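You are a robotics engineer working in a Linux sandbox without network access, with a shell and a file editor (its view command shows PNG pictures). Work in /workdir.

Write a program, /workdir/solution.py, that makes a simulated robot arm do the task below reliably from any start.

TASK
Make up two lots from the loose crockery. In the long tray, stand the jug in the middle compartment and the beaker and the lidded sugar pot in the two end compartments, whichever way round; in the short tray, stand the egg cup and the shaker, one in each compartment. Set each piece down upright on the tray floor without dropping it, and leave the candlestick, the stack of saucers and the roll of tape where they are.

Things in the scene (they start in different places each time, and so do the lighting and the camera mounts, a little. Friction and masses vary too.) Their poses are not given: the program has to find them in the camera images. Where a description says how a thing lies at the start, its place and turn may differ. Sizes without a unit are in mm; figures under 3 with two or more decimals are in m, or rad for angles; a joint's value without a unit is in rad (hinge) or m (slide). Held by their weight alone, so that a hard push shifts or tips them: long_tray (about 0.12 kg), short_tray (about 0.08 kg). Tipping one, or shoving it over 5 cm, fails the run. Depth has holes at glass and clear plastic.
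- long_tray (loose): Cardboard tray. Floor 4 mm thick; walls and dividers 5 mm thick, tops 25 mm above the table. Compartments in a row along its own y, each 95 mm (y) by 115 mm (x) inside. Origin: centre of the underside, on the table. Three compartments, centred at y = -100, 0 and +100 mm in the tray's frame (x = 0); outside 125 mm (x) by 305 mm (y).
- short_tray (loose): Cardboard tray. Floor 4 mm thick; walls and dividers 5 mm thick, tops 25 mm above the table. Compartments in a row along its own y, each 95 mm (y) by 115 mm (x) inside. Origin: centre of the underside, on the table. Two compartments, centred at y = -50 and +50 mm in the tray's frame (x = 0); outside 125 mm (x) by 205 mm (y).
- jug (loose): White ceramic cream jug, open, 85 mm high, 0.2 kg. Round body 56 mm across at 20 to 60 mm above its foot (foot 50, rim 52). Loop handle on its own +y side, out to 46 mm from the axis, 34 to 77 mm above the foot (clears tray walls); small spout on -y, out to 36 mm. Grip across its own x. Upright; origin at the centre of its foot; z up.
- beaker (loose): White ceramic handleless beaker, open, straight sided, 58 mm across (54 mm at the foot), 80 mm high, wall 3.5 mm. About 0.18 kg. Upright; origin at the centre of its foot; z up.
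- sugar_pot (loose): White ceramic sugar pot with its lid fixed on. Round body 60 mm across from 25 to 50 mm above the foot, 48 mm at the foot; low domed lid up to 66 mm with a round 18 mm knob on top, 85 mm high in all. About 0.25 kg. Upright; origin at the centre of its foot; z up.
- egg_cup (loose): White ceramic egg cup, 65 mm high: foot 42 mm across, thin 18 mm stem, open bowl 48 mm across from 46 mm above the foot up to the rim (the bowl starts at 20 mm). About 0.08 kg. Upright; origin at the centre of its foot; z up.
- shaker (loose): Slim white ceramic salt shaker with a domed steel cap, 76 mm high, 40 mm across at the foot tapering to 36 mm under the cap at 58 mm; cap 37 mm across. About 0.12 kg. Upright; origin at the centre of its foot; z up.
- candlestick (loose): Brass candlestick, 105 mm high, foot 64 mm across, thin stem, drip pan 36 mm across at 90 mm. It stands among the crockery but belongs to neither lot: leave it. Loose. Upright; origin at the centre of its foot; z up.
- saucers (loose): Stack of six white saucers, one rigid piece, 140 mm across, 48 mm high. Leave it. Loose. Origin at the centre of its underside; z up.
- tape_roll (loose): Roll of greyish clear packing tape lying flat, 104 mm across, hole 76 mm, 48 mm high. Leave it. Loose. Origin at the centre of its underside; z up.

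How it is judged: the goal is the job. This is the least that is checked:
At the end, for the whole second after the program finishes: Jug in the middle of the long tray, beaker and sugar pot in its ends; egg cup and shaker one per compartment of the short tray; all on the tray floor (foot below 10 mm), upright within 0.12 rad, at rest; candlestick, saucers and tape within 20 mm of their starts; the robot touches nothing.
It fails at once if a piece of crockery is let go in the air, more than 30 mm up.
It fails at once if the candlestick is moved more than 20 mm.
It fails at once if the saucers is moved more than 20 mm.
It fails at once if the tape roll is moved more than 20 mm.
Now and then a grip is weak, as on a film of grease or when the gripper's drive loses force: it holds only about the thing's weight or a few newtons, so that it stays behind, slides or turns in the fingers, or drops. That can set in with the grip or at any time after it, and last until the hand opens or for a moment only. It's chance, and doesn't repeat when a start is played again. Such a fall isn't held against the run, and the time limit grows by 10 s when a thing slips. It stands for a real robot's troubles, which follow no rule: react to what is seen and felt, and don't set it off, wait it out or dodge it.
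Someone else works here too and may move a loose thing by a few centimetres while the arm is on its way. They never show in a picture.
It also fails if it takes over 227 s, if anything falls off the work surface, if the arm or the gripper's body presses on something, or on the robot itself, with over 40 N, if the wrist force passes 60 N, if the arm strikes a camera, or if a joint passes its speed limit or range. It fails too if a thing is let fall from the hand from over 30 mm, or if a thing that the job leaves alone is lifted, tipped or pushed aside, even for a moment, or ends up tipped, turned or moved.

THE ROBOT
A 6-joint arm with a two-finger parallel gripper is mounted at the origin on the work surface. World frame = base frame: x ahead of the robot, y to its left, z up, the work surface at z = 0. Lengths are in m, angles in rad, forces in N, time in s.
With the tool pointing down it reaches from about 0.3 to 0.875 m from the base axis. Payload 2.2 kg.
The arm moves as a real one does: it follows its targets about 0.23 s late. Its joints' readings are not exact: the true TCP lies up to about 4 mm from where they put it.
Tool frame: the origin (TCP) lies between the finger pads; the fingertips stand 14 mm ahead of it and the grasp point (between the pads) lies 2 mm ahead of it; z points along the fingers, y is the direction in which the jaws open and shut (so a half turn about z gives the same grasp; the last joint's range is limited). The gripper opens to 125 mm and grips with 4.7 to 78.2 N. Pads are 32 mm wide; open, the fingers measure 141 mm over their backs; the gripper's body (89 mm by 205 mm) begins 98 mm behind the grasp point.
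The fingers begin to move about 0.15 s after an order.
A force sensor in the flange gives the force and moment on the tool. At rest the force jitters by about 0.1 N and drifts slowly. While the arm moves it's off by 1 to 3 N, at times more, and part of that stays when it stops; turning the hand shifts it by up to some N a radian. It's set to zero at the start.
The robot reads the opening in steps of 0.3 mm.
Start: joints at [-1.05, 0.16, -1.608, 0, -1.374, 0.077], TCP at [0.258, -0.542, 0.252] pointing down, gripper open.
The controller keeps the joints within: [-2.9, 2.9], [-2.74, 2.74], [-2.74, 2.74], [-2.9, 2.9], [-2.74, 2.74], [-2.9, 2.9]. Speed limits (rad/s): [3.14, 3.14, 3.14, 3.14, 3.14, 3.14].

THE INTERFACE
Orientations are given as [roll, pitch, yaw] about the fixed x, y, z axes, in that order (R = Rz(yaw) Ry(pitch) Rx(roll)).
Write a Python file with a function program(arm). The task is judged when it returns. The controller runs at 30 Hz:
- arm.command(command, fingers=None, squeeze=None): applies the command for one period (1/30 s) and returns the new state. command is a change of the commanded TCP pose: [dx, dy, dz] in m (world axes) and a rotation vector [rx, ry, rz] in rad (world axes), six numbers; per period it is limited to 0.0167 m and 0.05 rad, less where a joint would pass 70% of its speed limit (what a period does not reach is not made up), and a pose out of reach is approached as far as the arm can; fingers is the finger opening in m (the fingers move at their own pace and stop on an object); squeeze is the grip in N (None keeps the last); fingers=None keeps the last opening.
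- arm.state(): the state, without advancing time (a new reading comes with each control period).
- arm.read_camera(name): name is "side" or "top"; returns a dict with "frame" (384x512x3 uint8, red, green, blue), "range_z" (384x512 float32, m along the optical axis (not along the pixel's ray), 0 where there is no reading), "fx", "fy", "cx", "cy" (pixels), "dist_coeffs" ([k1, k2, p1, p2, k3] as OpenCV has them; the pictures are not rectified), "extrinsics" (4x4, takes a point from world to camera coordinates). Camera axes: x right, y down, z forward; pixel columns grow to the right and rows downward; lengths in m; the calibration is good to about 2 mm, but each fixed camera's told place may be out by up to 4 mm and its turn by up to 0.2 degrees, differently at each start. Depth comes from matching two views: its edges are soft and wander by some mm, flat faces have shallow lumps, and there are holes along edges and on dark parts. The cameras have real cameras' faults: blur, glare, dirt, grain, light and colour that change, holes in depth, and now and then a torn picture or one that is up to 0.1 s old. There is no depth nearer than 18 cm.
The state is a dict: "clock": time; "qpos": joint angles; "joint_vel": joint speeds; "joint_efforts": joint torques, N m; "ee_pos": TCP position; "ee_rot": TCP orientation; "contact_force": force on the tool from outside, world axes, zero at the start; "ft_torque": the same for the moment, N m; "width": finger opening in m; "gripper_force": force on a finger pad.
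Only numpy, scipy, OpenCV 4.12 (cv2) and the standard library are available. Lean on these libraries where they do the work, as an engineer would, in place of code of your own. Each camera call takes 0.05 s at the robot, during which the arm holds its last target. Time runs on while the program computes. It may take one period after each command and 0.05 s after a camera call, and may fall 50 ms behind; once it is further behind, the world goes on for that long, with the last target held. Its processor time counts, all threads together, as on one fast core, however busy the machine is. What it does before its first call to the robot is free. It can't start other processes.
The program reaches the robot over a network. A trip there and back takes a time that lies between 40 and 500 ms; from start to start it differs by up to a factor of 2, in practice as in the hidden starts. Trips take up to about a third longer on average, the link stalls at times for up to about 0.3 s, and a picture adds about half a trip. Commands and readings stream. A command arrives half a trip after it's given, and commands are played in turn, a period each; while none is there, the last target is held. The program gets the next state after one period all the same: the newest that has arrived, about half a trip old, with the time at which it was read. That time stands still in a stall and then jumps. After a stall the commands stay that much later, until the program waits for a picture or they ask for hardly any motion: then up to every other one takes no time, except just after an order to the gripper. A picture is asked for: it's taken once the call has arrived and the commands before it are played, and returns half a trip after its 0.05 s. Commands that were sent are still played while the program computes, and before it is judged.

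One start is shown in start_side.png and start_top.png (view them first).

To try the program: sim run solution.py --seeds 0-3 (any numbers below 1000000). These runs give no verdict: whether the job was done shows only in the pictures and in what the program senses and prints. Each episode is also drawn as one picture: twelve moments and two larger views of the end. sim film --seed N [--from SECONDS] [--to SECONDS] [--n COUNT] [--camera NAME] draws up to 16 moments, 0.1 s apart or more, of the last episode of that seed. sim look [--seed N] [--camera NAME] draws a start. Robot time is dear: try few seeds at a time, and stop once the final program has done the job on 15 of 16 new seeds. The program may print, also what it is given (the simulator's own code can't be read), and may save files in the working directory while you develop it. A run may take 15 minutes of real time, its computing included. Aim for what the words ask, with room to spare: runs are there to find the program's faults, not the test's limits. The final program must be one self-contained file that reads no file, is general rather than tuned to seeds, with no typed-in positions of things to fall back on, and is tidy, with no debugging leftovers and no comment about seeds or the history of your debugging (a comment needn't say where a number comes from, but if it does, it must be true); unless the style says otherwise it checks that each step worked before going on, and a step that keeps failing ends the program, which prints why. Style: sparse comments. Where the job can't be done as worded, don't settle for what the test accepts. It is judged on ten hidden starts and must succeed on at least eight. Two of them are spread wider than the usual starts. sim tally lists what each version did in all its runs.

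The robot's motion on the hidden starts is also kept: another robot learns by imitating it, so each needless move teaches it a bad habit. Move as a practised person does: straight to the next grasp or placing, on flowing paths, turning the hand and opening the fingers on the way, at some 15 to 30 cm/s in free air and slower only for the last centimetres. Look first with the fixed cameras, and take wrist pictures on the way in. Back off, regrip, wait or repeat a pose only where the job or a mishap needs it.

View /workdir/start_side.png

View /workdir/start_top.png

```bash
cd /workdir; ls -la; sim --help; sim run --help; sim look --help; sim film --help; nproc; python3 -c "import cv2,scipy,numpy;print(cv2.__version__,scipy.__version__,numpy.__version__)"; python3 -c "import matplotlib"
```

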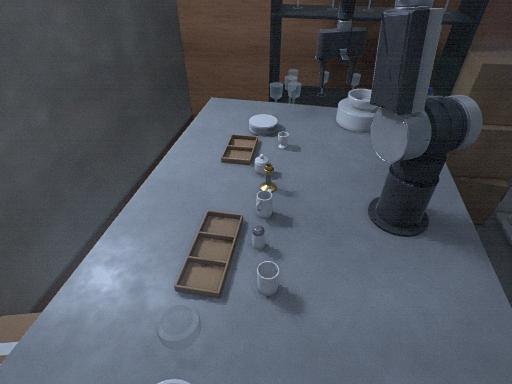

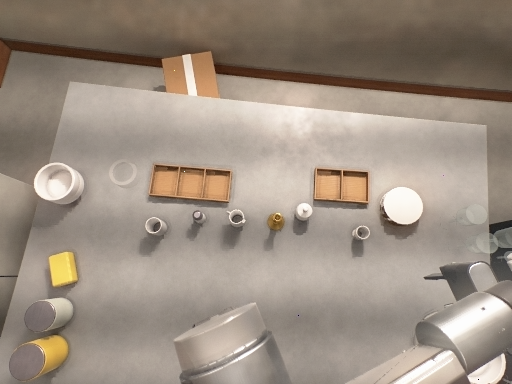

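```text
total 552
drwxr-xr-x  3 agent agent   4096 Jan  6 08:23 .
drwxr-xr-x 23 root  root    4096 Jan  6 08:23 ..
drwxr-xr-x  2 agent agent   4096 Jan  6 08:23 pics
-rw-r--r--  1 agent agent 299790 Jan  1  1970 start_side.png
-rw-r--r--  1 agent agent 247380 Jan  1  1970 start_top.png
usage: sim [-h] {run,look,film,tally} ...

positional arguments:
  {run,look,film,tally}

options:
  -h, --help            show this help message and exit
usage: sim run [-h] [--seeds SEEDS] [--film] program

positional arguments:
  program

options:
  -h, --help     show this help message and exit
  --seeds SEEDS
  --film
usage: sim look [-h] [--seed SEED] [--camera CAMERA]

options:
  -h, --help       show this help message and exit
  --seed SEED
  --camera CAMERA
usage: sim film [-h] [--seed SEED] [--from START] [--to STOP] [--n N]
                [--camera CAMERA]

options:
  -h, --help       show this help message and exit
  --seed SEED
  --from START
  --to STOP
  --n N
  --camera CAMERA
4
4.12.0 1.16.1 2.3.5
Traceback (most recent call last):
  File "<string>", line 1, in <module>
    import matplotlib
ModuleNotFoundError: No module named 'matplotlib'
```

```bash
cd /workdir; mkdir -p data; cat > grab.py <<'E'
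import pickle, os, numpy as np, glob
def program(arm):
    s=arm.state(); print(s)
    out=[]
    for i in range(3):
        for n in ("top","side"):
            c=arm.read_camera(n); out.append((n,c)); print(n, arm.state()["clock"])
    k=len(glob.glob("data/g*.pkl"))
    pickle.dump((s,out),open("data/g%d_%d.pkl"%(k,int(abs(out[0][1]["extrinsics"][0,3])*1e6)),"wb"))
    for n,c in out[:2]: print(n,{k:v for k,v in c.items() if k not in("frame","range_z")}, np.linalg.inv(c["extrinsics"])[:3,3])
E
sim run grab.py --seeds 0-1; ls data pics
```

```text
seed 0: ran (5.3 s)
  peaks (forces smoothed over 0.04 s; joint_speed as a share of its limit): {'wrist_N': 0.15, 'joint_speed': 0.0}
  printed:
    {'clock': 0.0, 'qpos': array([-1.05024852,  0.16011718, -1.60788718,  0.00244154, -1.37407054,
            0.07669315]), 'joint_vel': array([ 0.00103546, -0.00065052, -0.00107207, -0.0008135 , -0.00232791,
           -0.00036417]), 'joint_efforts': array([ 3.73829909e-03, -4.39055527e+01,  3.39347304e+01, -1.83462334e+00,
            1.22341229e-02,  1.97432976e-03]), 'ee_pos': array([ 0.25836223, -0.54122787,  0.25228412]), 'ee_rot': array([-3.13924246e+00,  6.64840380e-04, -1.12741870e+00]), 'contact_force': array([0., 0., 0.]), 'ft_torque': array([-3.76679504e-05, -5.30000096e-04,  3.20602570e-04]), 'gripper_force': 0.0, 'width': 0.125195}
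    top 0.4333
    side 1.1167
    top 1.7333
    side 2.3333
    top 3.0667
    side 3.7917
    top {'fx': 319.6, 'fy': 319.6, 'cx': 254.38000000000002, 'cy': 206.45999999999998, 'dist_coeffs': array([0.0319, 0.    , 0.    , 0.    , 0.    ]), 'extrinsics': array([[-0.02275952, -0.99973865, -0.00215165,  0.00552433],
           [-0.97491648,  0.02267096, -0.22141338,  0.49523006],
           [ 0.2214043 , -0.00294158, -0.97517767,  1.08602145],
           [ 0.        ,  0.        ,  0.        ,  1.        ]])} [ 0.24248386 -0.00250983  1.16872631]
    side {'fx': 314.25600000000003, 'fy': 313.77600000000007, 'cx': 257.38800000000003, 'cy': 194.5, 'dist_coeffs': array([-0.05363,  0.0599 ,  0.00045,  0.00134, -0.0205 ]), 'extrinsics': array([[-0.97750663, -0.21039354,  0.01467506,  0.48940659],
           [-0.14179018,  0.60407002, -0.78421614,  0.10108353],
           [ 0.15612924, -0.76865725, -0.62031418,  1.08440837],
           [ 0.        ,  0.        ,  0.        ,  1.        ]])} [0.32342298 0.87544481 0.74476315]
seed 1: ran (5.58 s)
  peaks (forces smoothed over 0.04 s; joint_speed as a share of its limit): {'wrist_N': 0.15, 'joint_speed': 0.0}
  printed:
    {'clock': 0.0, 'qpos': array([-1.05024614,  0.16011937, -1.6078905 ,  0.00243917, -1.37406987,
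            0.07669945]), 'joint_vel': array([-0.00028156,  0.00027789, -0.00079117, -0.00010011,  0.00133697,
            0.00129761]), 'joint_efforts': array([ 4.75968367e-03, -4.39117290e+01,  3.39370616e+01, -1.83392386e+00,
            1.74388714e-02,  4.47644263e-03]), 'ee_pos': array([ 0.258362  , -0.54122637,  0.25228119]), 'ee_rot': array([-3.13924516e+00,  6.69491354e-04, -1.12742215e+00]), 'contact_force': array([0., 0., 0.]), 'ft_torque': array([0.006143  , 0.0040951 , 0.00231475]), 'gripper_force': 0.0, 'width': 0.125195}
    top 0.4583
    side 1.2333
    top 1.95
    side 2.6083
    top 3.3167
    side 4.075
    top {'fx': 319.6, 'fy': 319.6, 'cx': 254.38000000000002, 'cy': 206.45999999999998, 'dist_coeffs': array([0.0319, 0.    , 0.    , 0.    , 0.    ]), 'extrinsics': array([[-3.86579641e-02, -9.99215747e-01, -8.57044044e-03,
             2.63054219e-02],
           [-9.72736980e-01,  3.95934821e-02, -2.28506287e-01,
             4.93197419e-01],
           [ 2.28666414e-01, -4.96803481e-04, -9.73504712e-01,
             1.10780105e+00],
           [ 0.00000000e+00,  0.00000000e+00,  0.00000000e+00,
             1.00000000e+00]])} [0.22745139 0.00730775 1.1913737 ]
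    side {'fx': 314.25600000000003, 'fy': 313.77600000000007, 'cx': 257.38800000000003, 'cy': 194.5, 'dist_coeffs': array([-0.05363,  0.0599 ,  0.00045,  0.00134, -0.0205 ]), 'extrinsics': array([[-0.98328522, -0.18119482, -0.01784989,  0.49234319],
           [-0.10000202,  0.61938874, -0.7786894 ,  0.07202888],
           [ 0.15215051, -0.76388875, -0.62715564,  1.10668661],
           [ 0.        ,  0.        ,  0.        ,  1.        ]])} [0.32293388 0.88998162 0.75894115]
2 run
data:
g0_5524.pkl
g1_26305.pkl

pics:
```

```bash
cd /workdir; cat > grab.py <<'E'
import pickle, os, numpy as np, glob
def program(arm):
    s=arm.state()
    out=[]
    for i in range(2):
        for n in ("top","side"):
            c=arm.read_camera(n); out.append((n,c))
    k=int(abs(out[0][1]["extrinsics"][0,3])*1e6)
    print(k, arm.state()["clock"])
    pickle.dump((s,out),open("data/k%d.pkl"%k,"wb"))
E
mv data/g0* data/s0.pkl; mv data/g1* data/s1.pkl
sim run grab.py --seeds 2-11 > log; cat log | grep -v peaks; python3 - <<'E'
import re,os
t=open('log').read()
for m in re.finditer(r'seed (\d+):.*?printed:\s+(\d+)',t,re.S): os.rename('data/k%s.pkl'%m[2],'data/s%s.pkl'%m[1])
import pickle,cv2,numpy as np
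ims=[]
for i in range(12):
    s,o=pickle.load(open(f'data/s{i}.pkl','rb'))
    ims.append(o[0][1]['frame'][:,:,::-1])
cv2.imwrite('a.png',np.vstack([np.hstack(ims[i*3:i*3+3]) for i in range(4)]))
s,o=pickle.load(open(f'data/s0.pkl','rb'))
r=[]
for n,c in o[:2]:
    d=c['range_z'];h,w=d.shape
    u,v=np.meshgrid(np.arange(w),np.arange(h))
    K=np.array([[c['fx'],0,c['cx']],[0,c['fy'],c['cy']],[0,0,1]])
    p=cv2.undistortPoints(np.stack([u,v],-1).reshape(-1,1,2).astype(float),K,c['dist_coeffs']).reshape(h,w,2)
    P=np.dstack([p*d[...,None],d]);T=np.linalg.inv(c['extrinsics']);P=P@T[:3,:3].T+T[:3,3]
    z=cv2.applyColorMap(np.clip((P[...,2]+.02)/.12*255,0,255).astype(np.uint8),cv2.COLORMAP_TURBO);z[d==0]=0
    r.append((c['frame'][:,:,::-1],z))
cv2.imwrite('b.png',cv2.resize(np.vstack([x[130:270,90:450] for x in r[0]]),None,fx=4,fy=4,interpolation=cv2.INTER_NEAREST))
cv2.imwrite('c.png',cv2.resize(np.hstack([x[100:360,140:340] for x in r[1]]),None,fx=4,fy=4,interpolation=cv2.INTER_NEAREST))
E
```

View /workdir/a.png

View /workdir/b.png

View /workdir/c.png

```text
seed 2: ran (3.77 s)
  printed:
    44111 2.2333
seed 3: ran (3.26 s)
  printed:
    10557 1.8167
seed 4: ran (3.96 s)
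  printed:
    29723 2.4417
seed 5: ran (3.87 s)
  printed:
    46841 2.3417
seed 6: ran (3.58 s)
  printed:
    19120 2.1
seed 7: ran (3.32 s)
  printed:
    32467 1.85
seed 8: ran (3.15 s)
  printed:
    35849 1.7167
seed 9: ran (3.68 s)
  printed:
    22923 2.2167
seed 10: ran (3.87 s)
  printed:
    21954 2.3667
seed 11: ran (4.33 s)
  printed:
    11806 2.7917
10 run
```

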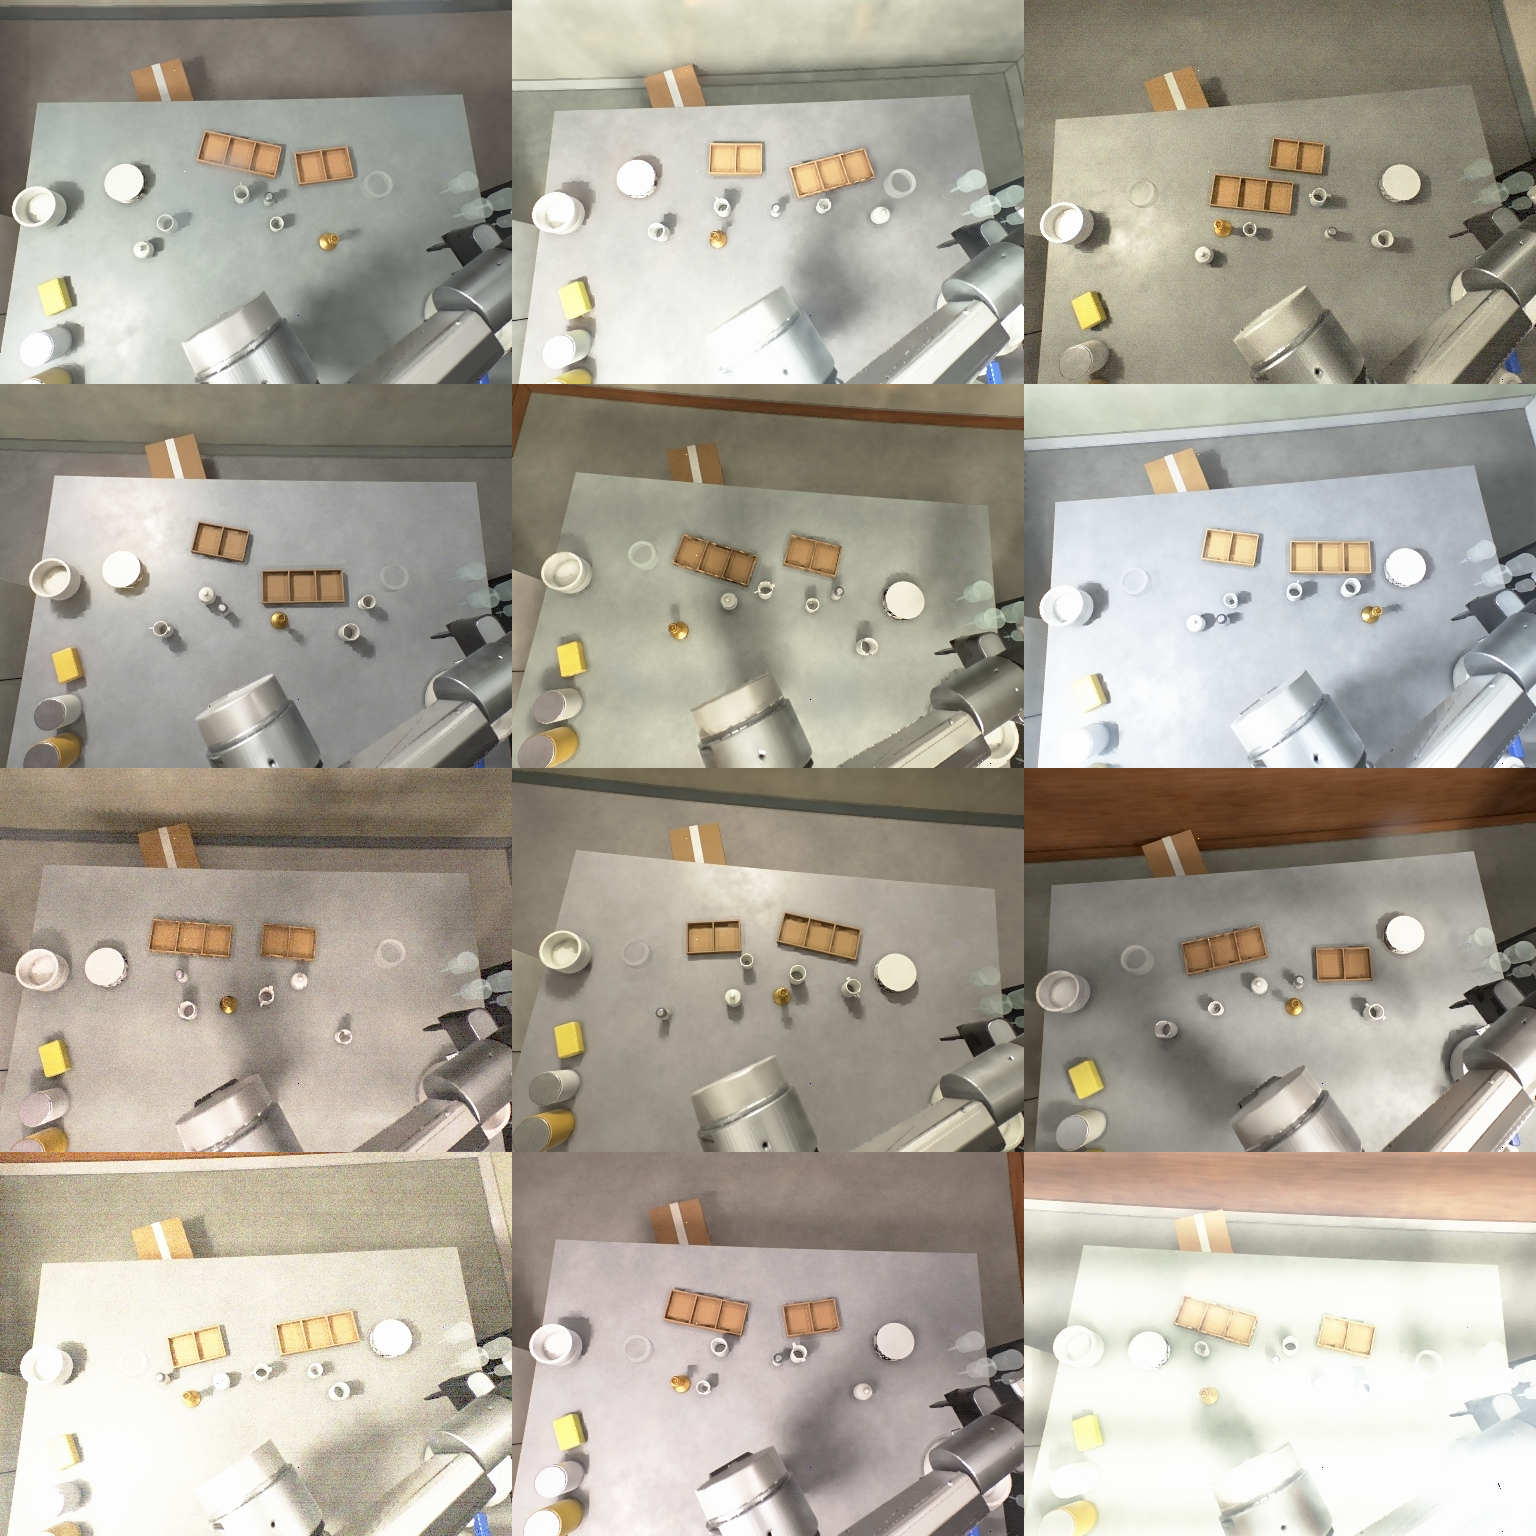

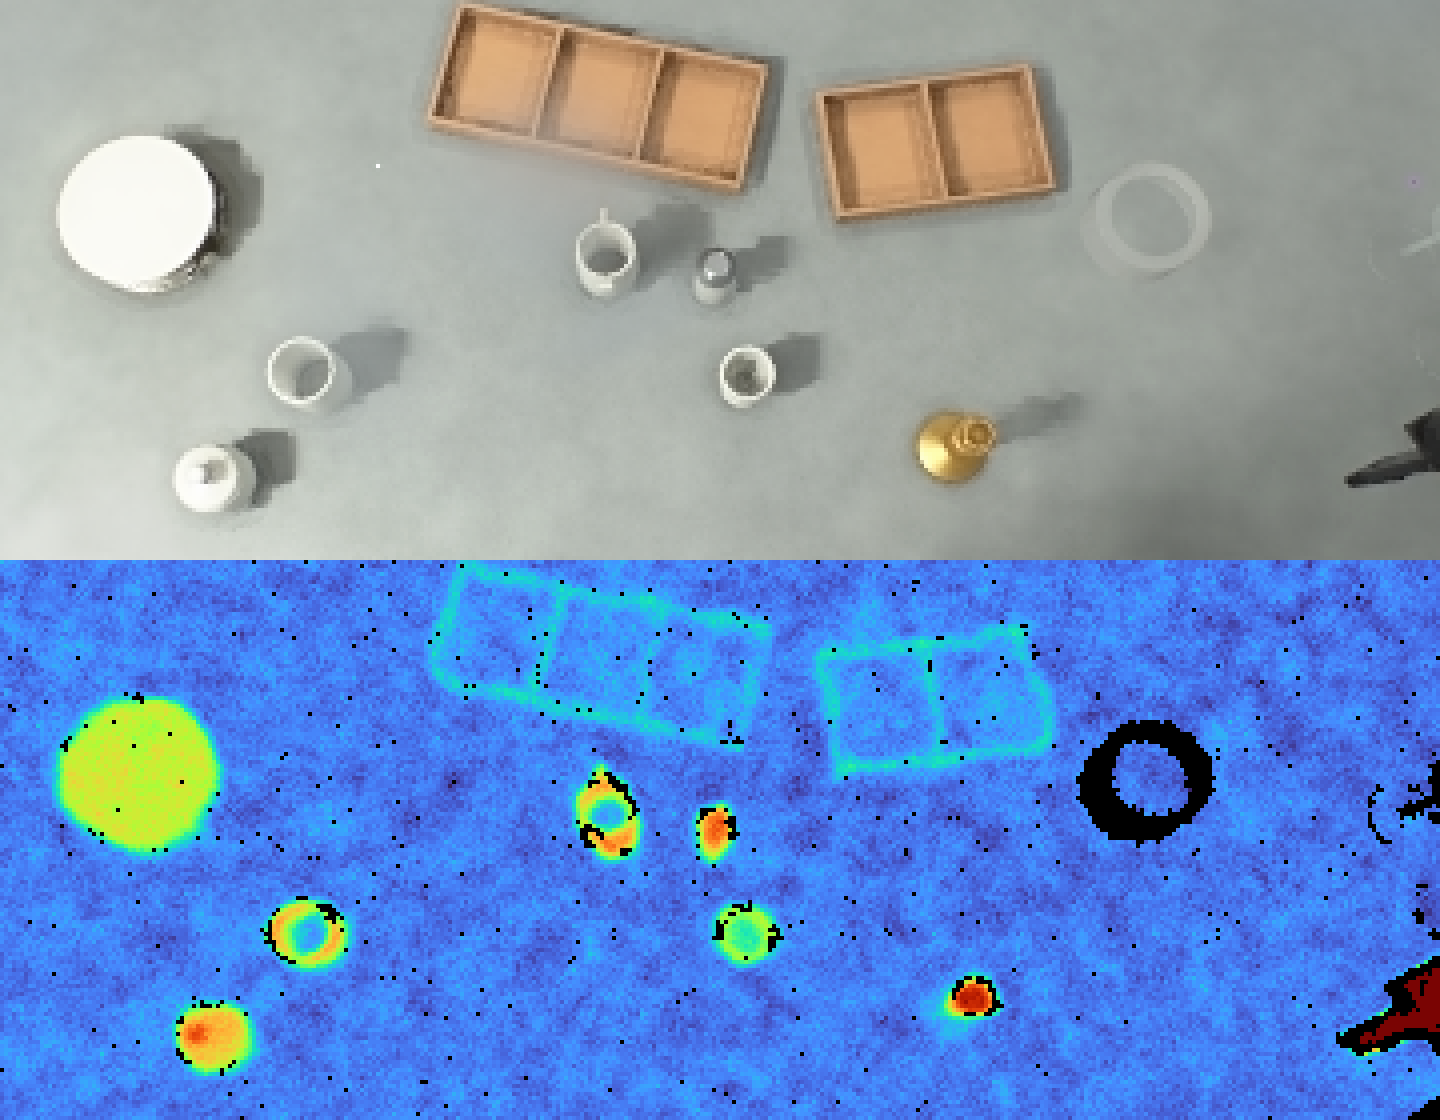

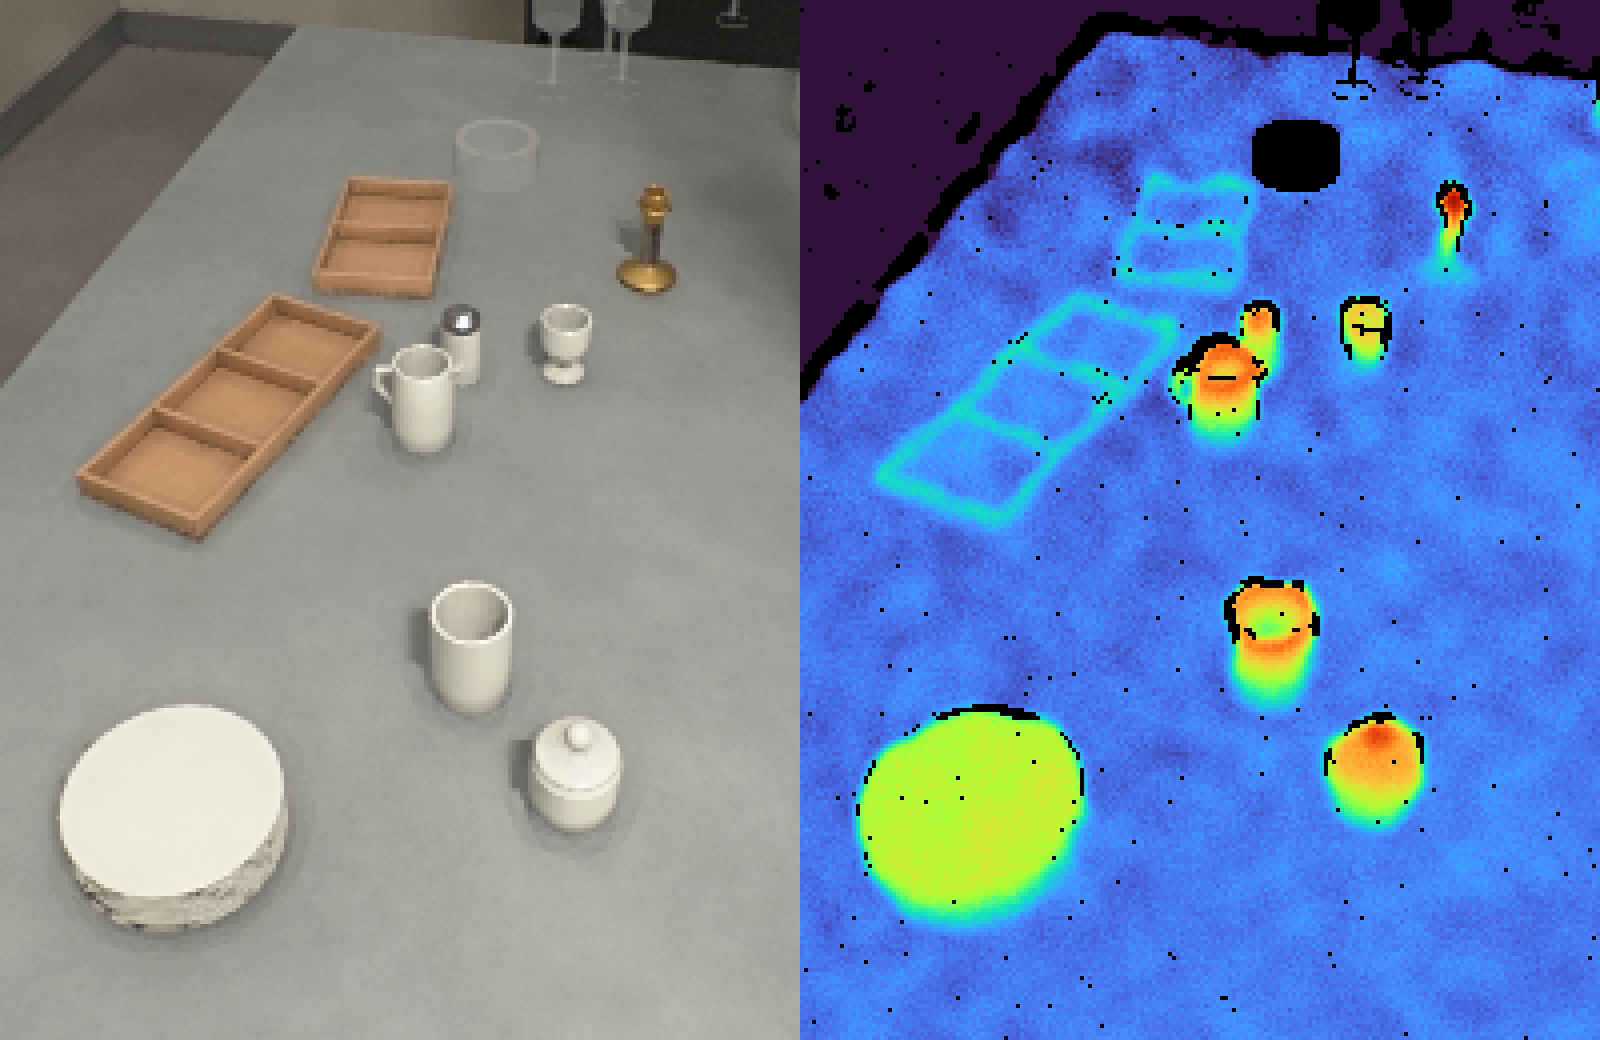

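```bash
cd /workdir; cat > u.py <<'E'
import pickle,cv2,numpy as np
def cloud(c):
    d=c['range_z'];h,w=d.shape
    u,v=np.meshgrid(np.arange(w),np.arange(h))
    K=np.array([[c['fx'],0,c['cx']],[0,c['fy'],c['cy']],[0,0,1]])
    p=cv2.undistortPoints(np.stack([u,v],-1).reshape(-1,1,2).astype(float),K,c['dist_coeffs']).reshape(h,w,2)
    P=np.dstack([p*d[...,None],d]);T=np.linalg.inv(c['extrinsics']);return P@T[:3,:3].T+T[:3,3]
def zim(c):
    z=cv2.applyColorMap(np.clip((cloud(c)[...,2]+.02)/.12*255,0,255).astype(np.uint8),cv2.COLORMAP_TURBO);z[c['range_z']==0]=0;return z
def load(i): return pickle.load(open(f'data/s{i}.pkl','rb'))[1]
def up(x,f): return cv2.resize(x,None,fx=f,fy=f,interpolation=cv2.INTER_NEAREST)
E
python3 - <<'E'
from u import *
cv2.imwrite('a.png',up(np.vstack([np.hstack([zim(load(i)[k][1])[130:280,70:450] for k in (0,2)]) for i in (3,6,9,10,11)]),2))
cv2.imwrite('b.png',up(np.vstack([np.hstack([f(load(i)[1][1])[90:360,140:340] for i in (3,6,9,11)]) for f in (zim,lambda c:c['frame'][...,::-1])]),2))
cv2.imwrite('c.png',np.hstack([cv2.resize(load(3)[1][1]['frame'][0:130,280:410,::-1],None,fx=6,fy=6,interpolation=cv2.INTER_CUBIC),cv2.resize(load(3)[0][1]['frame'][200:330,382:512,::-1],None,fx=6,fy=6,interpolation=cv2.INTER_CUBIC)]))
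for i in range(12):
  o=load(i)
  for k in (0,1):
    P=cloud(o[k][1]);Q=cloud(o[k+2][1]);m=(abs(P[...,2])<.012)&(abs(Q[...,2])<.012)&(P[...,0]>.25)&(P[...,0]<.85)&(abs(P[...,1])<.55)
    A=np.c_[P[m][:,:2]-[.55,0],np.ones(m.sum())];co=np.linalg.lstsq(A,P[m][:,2],rcond=None)[0]
    print(i,k,(co*1000).round(1),(np.std(P[m][:,2]-A@co)*1000).round(1),(np.std(P[m][:,2]-Q[m][:,2])*1000/1.414).round(1),end=' | ')
  print()
E
```

View /workdir/a.png

View /workdir/b.png

View /workdir/c.png

```text
0 0 [ 2.5  0.8 -1.1] 3.8 3.1 | 0 1 [-1.8 -0.  -1.9] 3.3 1.9 | 
1 0 [-0.2  3.4  2.8] 3.6 3.1 | 1 1 [-0.5 -2.4 -0.7] 3.1 1.9 | 
2 0 [4.  0.1 2.9] 3.6 3.1 | 2 1 [ 4.1  0.2 -2.2] 3.4 1.9 | 
3 0 [ 1.7 -1.7 -3.1] 4.1 3.1 | 3 1 [-0.1 -4.7 -0.5] 3.1 1.9 | 
4 0 [-1.  -0.2  5.8] 3.2 2.9 | 4 1 [ 0.5  0.4 -3.7] 3.6 1.9 | 
5 0 [ 1.4 -0.3  1.8] 3.7 3.1 | 5 1 [1.4 0.5 1. ] 2.9 1.9 | 
6 0 [ 1.5 -2.5  4.8] 3.3 2.9 | 6 1 [ 3.2 -1.1  1.1] 3.1 1.9 | 
7 0 [ 4.5 -1.  -3.7] 4.0 3.0 | 7 1 [ 1.1 -2.5 -0.6] 3.1 1.8 | 
8 0 [0.7 0.8 4. ] 3.5 3.0 | 8 1 [-1.  -2.1  5.3] 2.5 1.9 | 
9 0 [ 1.3 -0.5 -3.6] 4.1 3.1 | 9 1 [-2.5  1.  -3.1] 3.4 1.9 | 
10 0 [0.9 2.  3. ] 3.7 3.2 | 10 1 [-0.3  1.5 -3.5] 3.6 1.9 | 
11 0 [-0.3  0.1  1.1] 3.8 3.2 | 11 1 [ 0.6  0.8 -0.1] 3.2 1.9 |
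```

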